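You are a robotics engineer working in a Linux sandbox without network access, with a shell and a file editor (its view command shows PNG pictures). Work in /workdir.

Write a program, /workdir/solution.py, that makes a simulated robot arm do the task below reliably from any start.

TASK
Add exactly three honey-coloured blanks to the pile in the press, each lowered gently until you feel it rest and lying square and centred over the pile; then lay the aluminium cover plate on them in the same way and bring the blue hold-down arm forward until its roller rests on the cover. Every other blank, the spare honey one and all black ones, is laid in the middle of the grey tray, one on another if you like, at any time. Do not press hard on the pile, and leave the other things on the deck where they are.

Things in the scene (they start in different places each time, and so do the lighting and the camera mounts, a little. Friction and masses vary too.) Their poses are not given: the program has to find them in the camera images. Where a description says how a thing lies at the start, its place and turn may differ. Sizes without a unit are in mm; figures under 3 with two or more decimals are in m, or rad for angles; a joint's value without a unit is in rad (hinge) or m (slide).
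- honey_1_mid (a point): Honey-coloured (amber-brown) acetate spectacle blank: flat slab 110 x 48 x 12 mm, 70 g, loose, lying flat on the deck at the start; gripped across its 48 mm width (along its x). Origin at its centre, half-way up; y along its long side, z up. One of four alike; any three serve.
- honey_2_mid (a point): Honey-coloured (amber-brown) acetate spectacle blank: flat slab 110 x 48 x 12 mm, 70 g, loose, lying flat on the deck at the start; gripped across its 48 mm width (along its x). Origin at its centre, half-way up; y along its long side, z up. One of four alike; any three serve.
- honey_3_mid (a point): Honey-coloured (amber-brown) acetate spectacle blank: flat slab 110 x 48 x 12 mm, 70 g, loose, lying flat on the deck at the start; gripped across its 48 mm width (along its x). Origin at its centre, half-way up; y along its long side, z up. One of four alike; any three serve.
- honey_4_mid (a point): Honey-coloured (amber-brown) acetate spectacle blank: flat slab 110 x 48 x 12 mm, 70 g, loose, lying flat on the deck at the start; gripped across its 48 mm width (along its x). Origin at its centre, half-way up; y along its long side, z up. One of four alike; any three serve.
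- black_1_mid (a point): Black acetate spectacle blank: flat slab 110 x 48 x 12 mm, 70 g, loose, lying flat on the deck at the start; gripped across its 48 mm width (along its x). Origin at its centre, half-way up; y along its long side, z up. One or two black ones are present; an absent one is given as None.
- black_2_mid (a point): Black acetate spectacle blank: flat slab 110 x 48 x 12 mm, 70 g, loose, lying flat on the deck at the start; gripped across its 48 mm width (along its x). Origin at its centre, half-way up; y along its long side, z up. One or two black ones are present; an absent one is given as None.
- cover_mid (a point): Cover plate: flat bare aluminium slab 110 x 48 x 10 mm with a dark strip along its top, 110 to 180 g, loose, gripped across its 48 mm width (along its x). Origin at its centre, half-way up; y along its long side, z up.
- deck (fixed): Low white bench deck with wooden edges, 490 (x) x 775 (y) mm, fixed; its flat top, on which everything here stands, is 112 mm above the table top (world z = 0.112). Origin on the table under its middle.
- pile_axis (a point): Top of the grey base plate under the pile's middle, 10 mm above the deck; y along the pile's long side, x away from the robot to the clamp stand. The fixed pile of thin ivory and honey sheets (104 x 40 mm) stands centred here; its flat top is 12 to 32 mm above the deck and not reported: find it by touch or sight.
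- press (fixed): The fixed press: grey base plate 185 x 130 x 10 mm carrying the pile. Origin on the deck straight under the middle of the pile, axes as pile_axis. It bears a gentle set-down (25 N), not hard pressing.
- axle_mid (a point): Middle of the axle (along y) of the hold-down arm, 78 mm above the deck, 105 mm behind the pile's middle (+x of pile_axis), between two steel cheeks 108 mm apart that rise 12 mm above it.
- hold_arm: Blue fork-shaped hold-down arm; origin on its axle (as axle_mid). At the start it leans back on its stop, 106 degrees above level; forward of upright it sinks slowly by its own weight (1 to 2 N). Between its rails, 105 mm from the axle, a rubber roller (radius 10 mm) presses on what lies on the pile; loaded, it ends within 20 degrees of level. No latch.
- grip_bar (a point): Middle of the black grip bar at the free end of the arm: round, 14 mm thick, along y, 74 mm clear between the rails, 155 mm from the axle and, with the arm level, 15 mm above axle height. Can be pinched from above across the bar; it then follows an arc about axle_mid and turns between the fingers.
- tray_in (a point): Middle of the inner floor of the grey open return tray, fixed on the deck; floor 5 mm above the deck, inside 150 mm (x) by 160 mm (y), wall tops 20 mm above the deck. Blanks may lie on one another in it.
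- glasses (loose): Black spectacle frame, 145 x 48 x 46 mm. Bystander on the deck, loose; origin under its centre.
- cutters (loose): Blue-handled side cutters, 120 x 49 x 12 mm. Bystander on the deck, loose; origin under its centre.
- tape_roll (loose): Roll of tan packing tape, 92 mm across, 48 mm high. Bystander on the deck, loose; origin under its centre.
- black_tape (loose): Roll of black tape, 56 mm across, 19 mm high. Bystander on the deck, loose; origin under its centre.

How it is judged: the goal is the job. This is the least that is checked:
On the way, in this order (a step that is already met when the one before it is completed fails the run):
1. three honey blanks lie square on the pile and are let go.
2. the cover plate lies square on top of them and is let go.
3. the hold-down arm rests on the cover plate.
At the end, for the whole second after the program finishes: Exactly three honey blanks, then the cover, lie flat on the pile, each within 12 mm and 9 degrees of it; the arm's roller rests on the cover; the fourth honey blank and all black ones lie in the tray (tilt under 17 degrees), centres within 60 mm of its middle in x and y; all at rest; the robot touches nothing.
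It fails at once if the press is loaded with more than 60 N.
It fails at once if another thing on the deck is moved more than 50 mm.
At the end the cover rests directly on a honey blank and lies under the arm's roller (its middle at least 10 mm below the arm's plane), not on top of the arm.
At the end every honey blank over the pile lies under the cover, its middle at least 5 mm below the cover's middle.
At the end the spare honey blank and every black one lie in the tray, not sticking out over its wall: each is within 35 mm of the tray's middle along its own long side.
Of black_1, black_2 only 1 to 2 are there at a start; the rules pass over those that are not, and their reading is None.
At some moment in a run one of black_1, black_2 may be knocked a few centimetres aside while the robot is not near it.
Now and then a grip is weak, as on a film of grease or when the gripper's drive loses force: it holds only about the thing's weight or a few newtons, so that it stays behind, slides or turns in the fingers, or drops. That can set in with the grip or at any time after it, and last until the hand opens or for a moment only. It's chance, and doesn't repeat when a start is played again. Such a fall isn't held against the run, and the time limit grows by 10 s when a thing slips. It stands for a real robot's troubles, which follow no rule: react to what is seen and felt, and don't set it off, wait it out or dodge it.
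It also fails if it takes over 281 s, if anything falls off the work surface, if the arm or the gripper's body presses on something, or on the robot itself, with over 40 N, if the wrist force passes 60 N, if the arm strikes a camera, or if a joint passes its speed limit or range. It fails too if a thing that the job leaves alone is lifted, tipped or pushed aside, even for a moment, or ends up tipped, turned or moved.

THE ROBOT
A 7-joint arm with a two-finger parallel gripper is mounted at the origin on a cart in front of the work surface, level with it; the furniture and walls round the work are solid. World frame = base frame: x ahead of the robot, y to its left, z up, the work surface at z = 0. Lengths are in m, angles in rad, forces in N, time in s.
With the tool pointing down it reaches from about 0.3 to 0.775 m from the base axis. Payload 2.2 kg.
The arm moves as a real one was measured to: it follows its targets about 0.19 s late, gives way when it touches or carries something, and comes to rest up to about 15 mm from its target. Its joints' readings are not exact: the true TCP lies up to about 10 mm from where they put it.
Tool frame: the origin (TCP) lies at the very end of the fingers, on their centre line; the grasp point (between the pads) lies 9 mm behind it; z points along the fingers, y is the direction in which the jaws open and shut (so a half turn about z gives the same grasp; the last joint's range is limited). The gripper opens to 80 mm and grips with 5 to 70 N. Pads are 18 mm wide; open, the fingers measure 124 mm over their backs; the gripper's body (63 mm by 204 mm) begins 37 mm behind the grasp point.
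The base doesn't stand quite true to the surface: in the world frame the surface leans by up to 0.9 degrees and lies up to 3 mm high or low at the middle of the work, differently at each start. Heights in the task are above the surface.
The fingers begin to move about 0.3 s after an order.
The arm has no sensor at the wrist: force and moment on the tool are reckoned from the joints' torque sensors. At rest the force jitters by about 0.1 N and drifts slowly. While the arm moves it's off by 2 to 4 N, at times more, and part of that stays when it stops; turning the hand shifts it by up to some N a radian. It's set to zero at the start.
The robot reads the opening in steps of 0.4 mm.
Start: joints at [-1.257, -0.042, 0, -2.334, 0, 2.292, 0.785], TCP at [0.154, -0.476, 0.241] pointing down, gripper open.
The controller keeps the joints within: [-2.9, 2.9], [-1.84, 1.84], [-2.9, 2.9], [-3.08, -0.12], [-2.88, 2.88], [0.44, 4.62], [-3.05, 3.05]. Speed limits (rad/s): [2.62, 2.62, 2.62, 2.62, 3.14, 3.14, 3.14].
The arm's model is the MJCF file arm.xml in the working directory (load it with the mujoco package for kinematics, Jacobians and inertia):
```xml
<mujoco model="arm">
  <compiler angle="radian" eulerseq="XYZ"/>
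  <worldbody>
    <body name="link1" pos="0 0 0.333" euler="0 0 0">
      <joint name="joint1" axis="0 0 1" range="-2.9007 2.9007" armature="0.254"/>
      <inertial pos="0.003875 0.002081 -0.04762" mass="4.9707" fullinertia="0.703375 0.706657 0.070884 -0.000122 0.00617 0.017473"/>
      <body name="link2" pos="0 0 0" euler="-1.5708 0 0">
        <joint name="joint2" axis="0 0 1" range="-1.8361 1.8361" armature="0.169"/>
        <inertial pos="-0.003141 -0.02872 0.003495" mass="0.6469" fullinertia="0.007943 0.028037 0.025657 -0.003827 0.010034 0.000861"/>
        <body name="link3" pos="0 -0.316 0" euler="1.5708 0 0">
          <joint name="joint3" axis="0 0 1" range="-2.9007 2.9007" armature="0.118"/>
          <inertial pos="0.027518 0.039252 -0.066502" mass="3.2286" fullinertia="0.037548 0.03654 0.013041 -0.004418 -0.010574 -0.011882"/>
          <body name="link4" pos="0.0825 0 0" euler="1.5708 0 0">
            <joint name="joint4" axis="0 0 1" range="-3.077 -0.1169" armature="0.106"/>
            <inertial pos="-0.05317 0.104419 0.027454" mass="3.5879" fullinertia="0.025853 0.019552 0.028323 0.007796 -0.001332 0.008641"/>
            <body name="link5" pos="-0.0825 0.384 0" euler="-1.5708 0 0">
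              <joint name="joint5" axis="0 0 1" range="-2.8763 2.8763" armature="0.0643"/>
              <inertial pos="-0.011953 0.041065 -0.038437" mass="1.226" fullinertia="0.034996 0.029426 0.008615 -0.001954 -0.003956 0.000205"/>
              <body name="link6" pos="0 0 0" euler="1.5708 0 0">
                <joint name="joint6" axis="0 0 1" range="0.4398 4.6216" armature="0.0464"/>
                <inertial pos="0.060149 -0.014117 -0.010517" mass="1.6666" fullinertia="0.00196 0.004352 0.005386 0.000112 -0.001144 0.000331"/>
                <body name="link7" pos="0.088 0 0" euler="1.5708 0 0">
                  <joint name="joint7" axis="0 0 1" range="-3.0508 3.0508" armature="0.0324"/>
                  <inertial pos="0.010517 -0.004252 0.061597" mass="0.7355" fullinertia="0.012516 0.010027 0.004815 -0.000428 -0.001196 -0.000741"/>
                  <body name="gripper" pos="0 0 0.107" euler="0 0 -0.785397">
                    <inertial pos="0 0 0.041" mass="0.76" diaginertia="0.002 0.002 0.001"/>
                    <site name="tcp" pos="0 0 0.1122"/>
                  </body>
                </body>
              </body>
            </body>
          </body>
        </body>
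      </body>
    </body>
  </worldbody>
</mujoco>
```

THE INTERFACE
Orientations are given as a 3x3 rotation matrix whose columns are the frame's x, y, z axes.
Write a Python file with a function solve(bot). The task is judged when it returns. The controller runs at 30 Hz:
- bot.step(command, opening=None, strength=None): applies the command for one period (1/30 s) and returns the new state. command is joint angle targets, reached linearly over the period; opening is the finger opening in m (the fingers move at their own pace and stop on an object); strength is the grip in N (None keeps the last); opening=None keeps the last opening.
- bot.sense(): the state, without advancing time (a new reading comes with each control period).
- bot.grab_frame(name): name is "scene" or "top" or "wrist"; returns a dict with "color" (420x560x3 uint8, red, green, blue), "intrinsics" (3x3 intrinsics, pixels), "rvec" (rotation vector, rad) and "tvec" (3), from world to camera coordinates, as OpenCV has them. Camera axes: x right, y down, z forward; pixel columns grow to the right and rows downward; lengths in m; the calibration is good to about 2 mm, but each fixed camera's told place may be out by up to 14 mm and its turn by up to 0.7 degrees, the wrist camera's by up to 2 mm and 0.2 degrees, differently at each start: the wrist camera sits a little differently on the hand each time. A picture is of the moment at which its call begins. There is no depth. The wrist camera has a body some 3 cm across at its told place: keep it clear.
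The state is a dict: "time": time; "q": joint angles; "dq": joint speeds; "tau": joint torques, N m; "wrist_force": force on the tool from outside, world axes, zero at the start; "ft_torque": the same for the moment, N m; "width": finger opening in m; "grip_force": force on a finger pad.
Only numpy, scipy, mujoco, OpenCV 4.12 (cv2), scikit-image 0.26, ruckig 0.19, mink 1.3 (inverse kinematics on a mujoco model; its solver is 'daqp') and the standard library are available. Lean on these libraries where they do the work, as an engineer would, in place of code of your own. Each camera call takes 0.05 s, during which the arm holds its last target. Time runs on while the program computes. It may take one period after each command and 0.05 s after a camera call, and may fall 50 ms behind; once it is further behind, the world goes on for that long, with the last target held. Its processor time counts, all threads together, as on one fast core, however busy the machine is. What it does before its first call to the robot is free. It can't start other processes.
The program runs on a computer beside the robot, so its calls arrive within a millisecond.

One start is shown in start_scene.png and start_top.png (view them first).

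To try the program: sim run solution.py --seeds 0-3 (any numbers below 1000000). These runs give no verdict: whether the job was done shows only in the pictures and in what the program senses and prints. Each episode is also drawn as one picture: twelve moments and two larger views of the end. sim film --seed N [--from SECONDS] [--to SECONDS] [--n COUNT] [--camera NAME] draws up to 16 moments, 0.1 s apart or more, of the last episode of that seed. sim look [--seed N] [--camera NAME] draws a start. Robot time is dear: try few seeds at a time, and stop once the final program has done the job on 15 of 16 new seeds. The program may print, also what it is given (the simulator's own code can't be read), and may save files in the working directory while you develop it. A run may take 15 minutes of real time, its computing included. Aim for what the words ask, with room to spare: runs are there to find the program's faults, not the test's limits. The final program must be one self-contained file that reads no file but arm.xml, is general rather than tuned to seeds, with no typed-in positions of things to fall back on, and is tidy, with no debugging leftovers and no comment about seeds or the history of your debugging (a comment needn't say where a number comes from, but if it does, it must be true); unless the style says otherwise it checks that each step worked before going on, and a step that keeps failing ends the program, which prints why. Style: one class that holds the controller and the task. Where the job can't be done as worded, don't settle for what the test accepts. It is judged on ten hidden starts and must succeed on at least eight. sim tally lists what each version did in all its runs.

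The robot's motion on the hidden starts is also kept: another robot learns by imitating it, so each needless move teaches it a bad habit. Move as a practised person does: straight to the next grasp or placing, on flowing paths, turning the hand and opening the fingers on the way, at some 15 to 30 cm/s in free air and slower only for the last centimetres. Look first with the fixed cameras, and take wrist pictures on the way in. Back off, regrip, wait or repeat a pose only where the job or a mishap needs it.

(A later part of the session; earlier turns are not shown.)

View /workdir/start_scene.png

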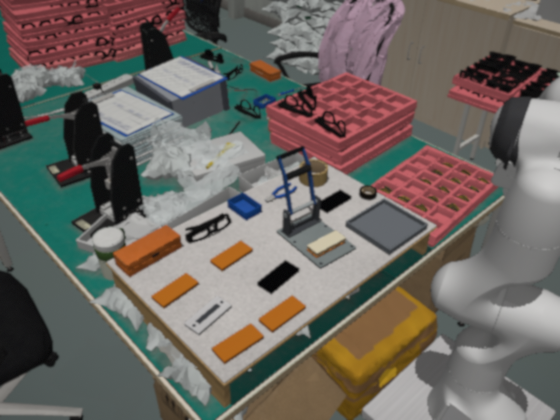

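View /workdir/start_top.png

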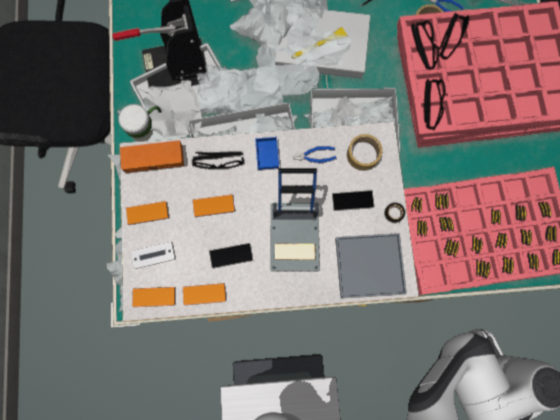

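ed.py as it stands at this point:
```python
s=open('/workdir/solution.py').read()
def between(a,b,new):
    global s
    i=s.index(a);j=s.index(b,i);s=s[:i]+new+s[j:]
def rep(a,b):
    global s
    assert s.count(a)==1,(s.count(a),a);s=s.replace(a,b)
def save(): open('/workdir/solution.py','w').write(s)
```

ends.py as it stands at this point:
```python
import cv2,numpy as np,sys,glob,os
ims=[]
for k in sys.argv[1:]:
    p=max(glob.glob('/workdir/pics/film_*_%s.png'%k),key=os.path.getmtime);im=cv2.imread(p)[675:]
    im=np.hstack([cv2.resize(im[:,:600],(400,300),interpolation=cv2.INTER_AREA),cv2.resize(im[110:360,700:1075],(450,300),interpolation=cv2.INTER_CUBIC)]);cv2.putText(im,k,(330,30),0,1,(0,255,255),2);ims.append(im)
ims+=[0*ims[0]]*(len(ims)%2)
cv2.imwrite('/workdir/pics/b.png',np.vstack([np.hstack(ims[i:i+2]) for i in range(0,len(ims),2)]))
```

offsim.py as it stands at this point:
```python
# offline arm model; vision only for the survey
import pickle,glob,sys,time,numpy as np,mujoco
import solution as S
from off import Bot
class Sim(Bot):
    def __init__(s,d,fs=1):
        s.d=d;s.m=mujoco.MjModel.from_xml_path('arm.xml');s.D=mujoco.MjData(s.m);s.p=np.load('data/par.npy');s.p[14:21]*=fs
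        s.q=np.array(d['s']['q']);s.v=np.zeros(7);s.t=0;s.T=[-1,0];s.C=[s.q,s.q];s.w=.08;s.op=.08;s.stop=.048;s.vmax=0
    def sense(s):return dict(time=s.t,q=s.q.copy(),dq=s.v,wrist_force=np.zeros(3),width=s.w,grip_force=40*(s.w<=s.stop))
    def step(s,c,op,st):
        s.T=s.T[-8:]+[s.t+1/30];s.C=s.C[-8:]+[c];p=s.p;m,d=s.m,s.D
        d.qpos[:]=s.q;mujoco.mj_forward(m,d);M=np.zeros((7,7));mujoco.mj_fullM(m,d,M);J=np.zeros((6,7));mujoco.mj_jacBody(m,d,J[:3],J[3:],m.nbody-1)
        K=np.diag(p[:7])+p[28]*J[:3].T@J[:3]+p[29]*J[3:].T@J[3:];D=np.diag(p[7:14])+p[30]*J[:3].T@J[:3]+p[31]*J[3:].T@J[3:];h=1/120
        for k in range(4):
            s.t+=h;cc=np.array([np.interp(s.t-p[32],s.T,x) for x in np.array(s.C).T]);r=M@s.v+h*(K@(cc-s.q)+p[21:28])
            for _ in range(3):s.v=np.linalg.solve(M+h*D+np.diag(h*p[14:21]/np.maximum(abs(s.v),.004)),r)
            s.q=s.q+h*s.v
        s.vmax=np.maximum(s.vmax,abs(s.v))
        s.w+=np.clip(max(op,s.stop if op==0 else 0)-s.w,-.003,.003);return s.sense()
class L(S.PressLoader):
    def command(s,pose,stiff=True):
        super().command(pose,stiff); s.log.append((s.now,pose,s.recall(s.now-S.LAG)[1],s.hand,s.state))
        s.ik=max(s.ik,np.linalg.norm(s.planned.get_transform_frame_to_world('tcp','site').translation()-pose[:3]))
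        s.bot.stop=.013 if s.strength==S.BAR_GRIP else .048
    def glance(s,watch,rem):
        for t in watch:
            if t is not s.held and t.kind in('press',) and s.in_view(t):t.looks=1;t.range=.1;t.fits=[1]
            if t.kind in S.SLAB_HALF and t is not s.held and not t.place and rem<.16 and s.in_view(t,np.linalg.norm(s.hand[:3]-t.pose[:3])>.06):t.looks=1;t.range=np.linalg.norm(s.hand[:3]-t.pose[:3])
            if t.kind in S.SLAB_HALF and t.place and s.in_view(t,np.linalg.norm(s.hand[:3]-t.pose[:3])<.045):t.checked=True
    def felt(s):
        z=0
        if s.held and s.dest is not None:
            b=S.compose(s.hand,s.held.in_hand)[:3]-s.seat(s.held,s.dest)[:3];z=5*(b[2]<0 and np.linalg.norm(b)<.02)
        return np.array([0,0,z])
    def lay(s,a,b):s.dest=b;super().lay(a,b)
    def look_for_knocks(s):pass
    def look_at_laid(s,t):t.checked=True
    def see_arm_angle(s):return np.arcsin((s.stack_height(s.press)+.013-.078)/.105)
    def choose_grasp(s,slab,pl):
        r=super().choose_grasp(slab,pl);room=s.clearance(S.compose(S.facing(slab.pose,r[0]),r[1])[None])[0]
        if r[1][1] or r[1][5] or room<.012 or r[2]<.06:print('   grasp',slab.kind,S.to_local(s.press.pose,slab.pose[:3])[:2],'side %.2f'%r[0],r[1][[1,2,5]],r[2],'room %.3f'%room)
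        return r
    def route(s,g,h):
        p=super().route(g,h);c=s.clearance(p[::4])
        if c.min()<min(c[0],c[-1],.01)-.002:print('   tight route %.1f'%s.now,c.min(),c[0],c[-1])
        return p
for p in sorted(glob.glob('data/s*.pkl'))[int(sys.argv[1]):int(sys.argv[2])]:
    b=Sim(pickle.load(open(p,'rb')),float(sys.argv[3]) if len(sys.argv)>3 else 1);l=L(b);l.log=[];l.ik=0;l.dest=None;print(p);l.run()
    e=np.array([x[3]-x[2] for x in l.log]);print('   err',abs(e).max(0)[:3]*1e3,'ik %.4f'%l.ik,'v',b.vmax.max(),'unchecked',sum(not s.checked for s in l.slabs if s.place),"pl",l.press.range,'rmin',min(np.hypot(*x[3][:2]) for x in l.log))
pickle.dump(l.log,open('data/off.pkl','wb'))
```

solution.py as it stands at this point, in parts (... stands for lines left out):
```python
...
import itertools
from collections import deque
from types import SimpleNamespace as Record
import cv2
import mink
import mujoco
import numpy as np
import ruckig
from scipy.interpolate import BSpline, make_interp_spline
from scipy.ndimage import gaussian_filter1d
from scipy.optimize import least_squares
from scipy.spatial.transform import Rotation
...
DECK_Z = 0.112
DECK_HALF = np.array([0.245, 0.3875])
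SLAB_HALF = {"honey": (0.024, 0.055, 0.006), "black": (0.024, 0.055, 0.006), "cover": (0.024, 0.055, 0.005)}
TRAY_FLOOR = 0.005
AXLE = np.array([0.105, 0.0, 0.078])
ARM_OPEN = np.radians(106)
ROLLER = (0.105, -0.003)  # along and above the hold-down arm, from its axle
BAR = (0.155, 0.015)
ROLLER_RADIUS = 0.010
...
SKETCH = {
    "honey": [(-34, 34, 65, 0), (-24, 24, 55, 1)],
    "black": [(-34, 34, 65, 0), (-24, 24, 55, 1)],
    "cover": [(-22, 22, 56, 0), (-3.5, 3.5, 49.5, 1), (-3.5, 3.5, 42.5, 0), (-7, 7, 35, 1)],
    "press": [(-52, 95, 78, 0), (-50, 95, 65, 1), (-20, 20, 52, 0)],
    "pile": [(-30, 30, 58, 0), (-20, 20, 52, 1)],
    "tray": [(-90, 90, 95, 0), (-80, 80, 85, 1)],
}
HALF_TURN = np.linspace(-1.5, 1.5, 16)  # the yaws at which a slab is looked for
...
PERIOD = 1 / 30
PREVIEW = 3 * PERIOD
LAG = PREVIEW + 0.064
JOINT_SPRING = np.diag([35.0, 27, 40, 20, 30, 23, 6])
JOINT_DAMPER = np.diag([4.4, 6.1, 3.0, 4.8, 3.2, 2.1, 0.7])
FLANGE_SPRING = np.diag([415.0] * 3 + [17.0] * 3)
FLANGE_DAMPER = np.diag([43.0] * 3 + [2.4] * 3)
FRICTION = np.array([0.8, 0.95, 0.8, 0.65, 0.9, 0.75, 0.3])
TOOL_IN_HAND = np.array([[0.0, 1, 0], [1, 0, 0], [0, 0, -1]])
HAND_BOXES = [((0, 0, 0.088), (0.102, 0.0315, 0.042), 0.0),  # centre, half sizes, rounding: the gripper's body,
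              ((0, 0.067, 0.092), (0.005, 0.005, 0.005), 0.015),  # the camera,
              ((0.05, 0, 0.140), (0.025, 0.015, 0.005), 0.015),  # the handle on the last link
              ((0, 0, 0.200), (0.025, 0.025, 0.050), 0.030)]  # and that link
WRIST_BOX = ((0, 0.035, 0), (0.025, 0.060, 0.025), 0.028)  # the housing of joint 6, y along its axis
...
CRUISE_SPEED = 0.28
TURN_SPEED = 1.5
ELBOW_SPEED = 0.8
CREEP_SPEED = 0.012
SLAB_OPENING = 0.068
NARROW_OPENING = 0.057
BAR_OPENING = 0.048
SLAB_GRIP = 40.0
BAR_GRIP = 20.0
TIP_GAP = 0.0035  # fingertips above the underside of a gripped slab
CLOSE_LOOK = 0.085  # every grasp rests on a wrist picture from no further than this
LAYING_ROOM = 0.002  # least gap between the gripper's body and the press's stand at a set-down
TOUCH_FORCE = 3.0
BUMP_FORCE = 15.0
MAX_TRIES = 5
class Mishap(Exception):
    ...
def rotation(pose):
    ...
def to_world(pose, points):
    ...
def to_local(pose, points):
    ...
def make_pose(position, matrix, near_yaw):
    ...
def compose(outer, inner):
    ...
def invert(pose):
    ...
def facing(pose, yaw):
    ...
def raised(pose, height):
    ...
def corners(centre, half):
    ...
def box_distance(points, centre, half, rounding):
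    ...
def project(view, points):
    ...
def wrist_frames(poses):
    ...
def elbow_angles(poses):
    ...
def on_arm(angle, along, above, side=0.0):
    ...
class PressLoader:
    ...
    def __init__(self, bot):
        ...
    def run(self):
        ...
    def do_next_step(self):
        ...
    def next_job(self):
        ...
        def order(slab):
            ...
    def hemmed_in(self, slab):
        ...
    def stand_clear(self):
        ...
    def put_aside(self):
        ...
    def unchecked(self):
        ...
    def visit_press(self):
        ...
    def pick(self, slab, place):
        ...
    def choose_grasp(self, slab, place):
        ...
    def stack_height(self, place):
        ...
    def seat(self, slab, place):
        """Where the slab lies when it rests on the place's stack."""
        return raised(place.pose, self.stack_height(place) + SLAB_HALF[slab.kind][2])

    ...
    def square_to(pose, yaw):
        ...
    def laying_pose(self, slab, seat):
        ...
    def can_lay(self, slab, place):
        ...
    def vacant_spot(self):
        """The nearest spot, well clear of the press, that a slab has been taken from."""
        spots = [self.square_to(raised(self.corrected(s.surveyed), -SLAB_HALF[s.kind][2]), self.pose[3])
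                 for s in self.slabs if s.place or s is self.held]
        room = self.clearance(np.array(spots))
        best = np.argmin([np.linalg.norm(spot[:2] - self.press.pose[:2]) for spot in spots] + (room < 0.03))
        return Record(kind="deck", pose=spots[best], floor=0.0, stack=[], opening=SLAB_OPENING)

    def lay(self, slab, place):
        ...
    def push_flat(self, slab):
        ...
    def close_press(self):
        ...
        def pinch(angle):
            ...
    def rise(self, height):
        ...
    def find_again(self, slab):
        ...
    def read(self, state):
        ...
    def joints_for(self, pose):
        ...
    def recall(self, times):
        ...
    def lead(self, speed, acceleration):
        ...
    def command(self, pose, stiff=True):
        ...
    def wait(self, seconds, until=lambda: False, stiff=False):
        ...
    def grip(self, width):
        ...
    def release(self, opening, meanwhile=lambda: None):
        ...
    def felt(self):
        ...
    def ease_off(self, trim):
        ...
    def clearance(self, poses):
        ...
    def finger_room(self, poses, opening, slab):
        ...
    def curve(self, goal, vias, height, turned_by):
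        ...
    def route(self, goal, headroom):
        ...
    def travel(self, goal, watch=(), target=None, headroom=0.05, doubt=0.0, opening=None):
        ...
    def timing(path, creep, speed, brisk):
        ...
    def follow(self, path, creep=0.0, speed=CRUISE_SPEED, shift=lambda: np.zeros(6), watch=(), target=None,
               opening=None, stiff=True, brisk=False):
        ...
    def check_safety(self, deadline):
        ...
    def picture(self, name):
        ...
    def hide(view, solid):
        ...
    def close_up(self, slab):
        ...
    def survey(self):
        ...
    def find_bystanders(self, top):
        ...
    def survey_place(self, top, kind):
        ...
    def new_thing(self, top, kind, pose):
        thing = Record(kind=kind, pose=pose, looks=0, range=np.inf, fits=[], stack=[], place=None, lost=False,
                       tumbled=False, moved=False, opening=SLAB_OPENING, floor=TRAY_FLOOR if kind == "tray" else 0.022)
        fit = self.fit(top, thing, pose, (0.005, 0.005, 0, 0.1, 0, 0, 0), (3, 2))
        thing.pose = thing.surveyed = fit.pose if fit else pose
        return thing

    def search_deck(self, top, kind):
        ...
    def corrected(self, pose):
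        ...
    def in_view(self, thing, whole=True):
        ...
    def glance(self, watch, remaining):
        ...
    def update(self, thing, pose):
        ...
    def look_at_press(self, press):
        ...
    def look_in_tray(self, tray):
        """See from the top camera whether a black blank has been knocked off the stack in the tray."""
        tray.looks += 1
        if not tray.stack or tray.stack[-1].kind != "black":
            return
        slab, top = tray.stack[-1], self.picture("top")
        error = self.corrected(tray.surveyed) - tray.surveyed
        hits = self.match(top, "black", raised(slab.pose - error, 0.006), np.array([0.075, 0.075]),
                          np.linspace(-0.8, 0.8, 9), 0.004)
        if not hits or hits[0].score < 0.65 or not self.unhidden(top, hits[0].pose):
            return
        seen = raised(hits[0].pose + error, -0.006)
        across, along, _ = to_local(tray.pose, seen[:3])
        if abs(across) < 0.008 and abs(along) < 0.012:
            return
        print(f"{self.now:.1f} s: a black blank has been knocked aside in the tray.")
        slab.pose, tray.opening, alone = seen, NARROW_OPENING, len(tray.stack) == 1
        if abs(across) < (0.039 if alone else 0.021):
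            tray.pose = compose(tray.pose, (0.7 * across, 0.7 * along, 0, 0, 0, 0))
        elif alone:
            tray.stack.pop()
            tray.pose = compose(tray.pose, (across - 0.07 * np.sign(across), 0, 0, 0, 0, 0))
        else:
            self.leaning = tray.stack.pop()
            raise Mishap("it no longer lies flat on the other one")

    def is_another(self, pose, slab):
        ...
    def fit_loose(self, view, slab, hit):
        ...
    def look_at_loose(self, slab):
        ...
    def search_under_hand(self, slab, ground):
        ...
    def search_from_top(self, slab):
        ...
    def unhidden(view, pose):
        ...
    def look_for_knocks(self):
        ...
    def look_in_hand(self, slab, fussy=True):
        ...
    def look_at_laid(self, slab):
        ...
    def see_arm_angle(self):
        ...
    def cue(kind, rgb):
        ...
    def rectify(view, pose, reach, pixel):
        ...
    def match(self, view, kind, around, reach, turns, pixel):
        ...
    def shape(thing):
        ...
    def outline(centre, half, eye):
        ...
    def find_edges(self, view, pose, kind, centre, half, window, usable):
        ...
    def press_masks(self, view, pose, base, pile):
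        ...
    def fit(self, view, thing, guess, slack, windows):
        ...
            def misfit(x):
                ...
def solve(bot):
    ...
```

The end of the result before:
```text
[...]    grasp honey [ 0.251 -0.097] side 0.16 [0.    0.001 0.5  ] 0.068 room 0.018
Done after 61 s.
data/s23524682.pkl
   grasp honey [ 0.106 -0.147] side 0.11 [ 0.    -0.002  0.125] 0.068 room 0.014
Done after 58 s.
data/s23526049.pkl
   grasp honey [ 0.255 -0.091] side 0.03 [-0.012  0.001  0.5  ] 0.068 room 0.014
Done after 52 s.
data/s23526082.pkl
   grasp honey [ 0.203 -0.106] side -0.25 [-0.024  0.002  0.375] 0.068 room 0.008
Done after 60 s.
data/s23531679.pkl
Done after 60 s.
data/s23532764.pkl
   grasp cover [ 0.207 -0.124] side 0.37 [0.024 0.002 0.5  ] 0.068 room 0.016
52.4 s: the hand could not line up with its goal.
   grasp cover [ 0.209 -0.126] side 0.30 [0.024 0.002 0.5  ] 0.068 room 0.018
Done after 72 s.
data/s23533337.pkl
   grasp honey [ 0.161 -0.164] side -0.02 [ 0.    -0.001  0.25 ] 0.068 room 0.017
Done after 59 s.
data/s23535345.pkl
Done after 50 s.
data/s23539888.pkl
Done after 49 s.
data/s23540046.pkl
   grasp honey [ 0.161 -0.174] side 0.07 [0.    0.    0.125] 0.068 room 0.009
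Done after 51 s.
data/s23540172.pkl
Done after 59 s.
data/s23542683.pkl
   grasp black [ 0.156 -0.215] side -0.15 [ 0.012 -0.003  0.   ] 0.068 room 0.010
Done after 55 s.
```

```bash
cd /workdir; python - <<'E'
from ed import *
rep("return raised(place.pose, self.stack_height(place) + SLAB_HALF[slab.kind][2])","return compose(place.pose, (*place.offset, self.stack_height(place) + SLAB_HALF[slab.kind][2], 0, 0, 0))")
rep("tray.pose = compose(tray.pose, (0.7 * across, 0.7 * along, 0, 0, 0, 0))","tray.offset = (0.7 * across, 0.7 * along)")
rep("tray.pose = compose(tray.pose, (across - 0.07 * np.sign(across), 0, 0, 0, 0, 0))","tray.offset = (across - 0.07 * np.sign(across), 0)")
rep("        if abs(across) < 0.008 and abs(along) < 0.012:","        if np.all(abs(to_local(slab.seat, seen[:3])[:2]) < (0.008, 0.012)):")
rep('stack=[], opening=SLAB_OPENING)','offset=(0, 0), stack=[], opening=SLAB_OPENING)')
between("        thing = Record(kind=kind, pose=pose, looks","        fit = self.fit(top",'''        thing = Record(kind=kind, pose=pose, looks=0, range=np.inf, place=None, lost=False, tumbled=False, moved=False,
                       fits=[], stack=[], floor=TRAY_FLOOR if kind == "tray" else 0.022, offset=(0, 0),
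                       opening=SLAB_OPENING)
''')
save()
E
sed -i 's/s.in_view(t,np.linalg.norm(s.hand\[:3\]-t.pose\[:3\])>.06)/(s.in_view(t) or np.linalg.norm(s.hand[:3]-t.pose[:3])<.065)/' offsim.py
python mkdev.py; sim run dev.py --seeds 0,3,13,14; python ends.py 0 3 13 14
```

View /workdir/pics/b.png

```text
seed 0: ran (63.94 s, 0.46 s of it while the program computed)
  peaks (forces smoothed over 0.04 s; joint_speed as a share of its limit): {'wrist_N': 6.0, 'joint_speed': 0.43}
  printed:
    Done after 62 s.
    r26171871 t+1.4 t+0.6 t-0.8 p+0.5 p+0.0 p-0.5 p+1.3 touch 2.2/2.6 w13.3 | err [5.1 4.8 5. ]
    weak []
    laid: [2.3 0.3 0.1] [1.8 0.2 0.3] [ 1.8 -0.6  0.2] [2.1 0.3 0.3] [1.2 0.4 0.1] [ 1.4 -0.5 -0. ] [ 0.1  0.2 -0.1]
seed 3: ran (59.68 s, 0.33 s of it while the program computed)
  peaks (forces smoothed over 0.04 s; joint_speed as a share of its limit): {'wrist_N': 7.3, 'joint_speed': 0.45}
  printed:
    29.6 s: the honey slab slipped out of the fingers.
    Done after 58 s.
    r26171654 t+0.8 t-0.0 p+3.1 p+0.3 p+0.0 p-0.1 touch 3.0/3.6 w13.3 | err [5.3 4.4 6.7]
    weak [(29.1, 1.2), (33.5, 29.1)]
    laid: [ 1.1 -0.5  0.1] [ 1.5 -0.7  0. ] [ 1.  -0.9  0.5] [0.9 0.8 0.2] [ 0.7 -0.6  0.3] [-0.2  1.1 -0.3]
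seed 13: ran (64.17 s, 0.37 s of it while the program computed)
  peaks (forces smoothed over 0.04 s; joint_speed as a share of its limit): {'wrist_N': 8.29, 'joint_speed': 0.33}
  printed:
    Done after 63 s.
    r26180385 t-0.0 t-0.6 t-0.1 p+0.4 p+2.0 p-1.1 p+0.1 touch 6.3/5.7 w13.3 | err [5.3 4.8 5.6]
    weak [(6.4, 6.1), (29.6, 18.6), (38.1, 5.5)]
    laid: [ 2.3  2.7 -0.1] [ 2.3 -0.5  0.1] [2.4 0.2 0. ] [2.4 0.2 0.2] [ 1.3 -1.5 -0.1] [ 1.9 -1.   0. ] [ 1.   0.1 -0.1]
seed 14: ran (64.77 s, 0.58 s of it while the program computed)
  peaks (forces smoothed over 0.04 s; joint_speed as a share of its limit): {'wrist_N': 6.77, 'joint_speed': 0.34}
  printed:
    Done after 63 s.
    r26170435 t+1.8 t+0.4 t-2.0 p+2.2 p+0.6 p-0.1 p+0.1 touch 1.0/1.8 w13.3 | err [5.4 4.1 5.7]
    weak []
    laid: [ 1.5 -0.6  0.1] [ 1.6 -1.2  0.3] [ 1.3 -1.2  0.1] [ 1.  -0.1  0.4] [ 1.2 -0.2  0.1] [ 1.2 -2.   0.1] [ 0.7  0.1 -0.1]
seed 0 drawn, picture: /workdir/pics/film_27_0.png
seed 3 drawn, picture: /workdir/pics/film_27_3.png
seed 13 drawn, picture: /workdir/pics/film_27_13.png
seed 14 drawn, picture: /workdir/pics/film_27_14.png
4 run
```

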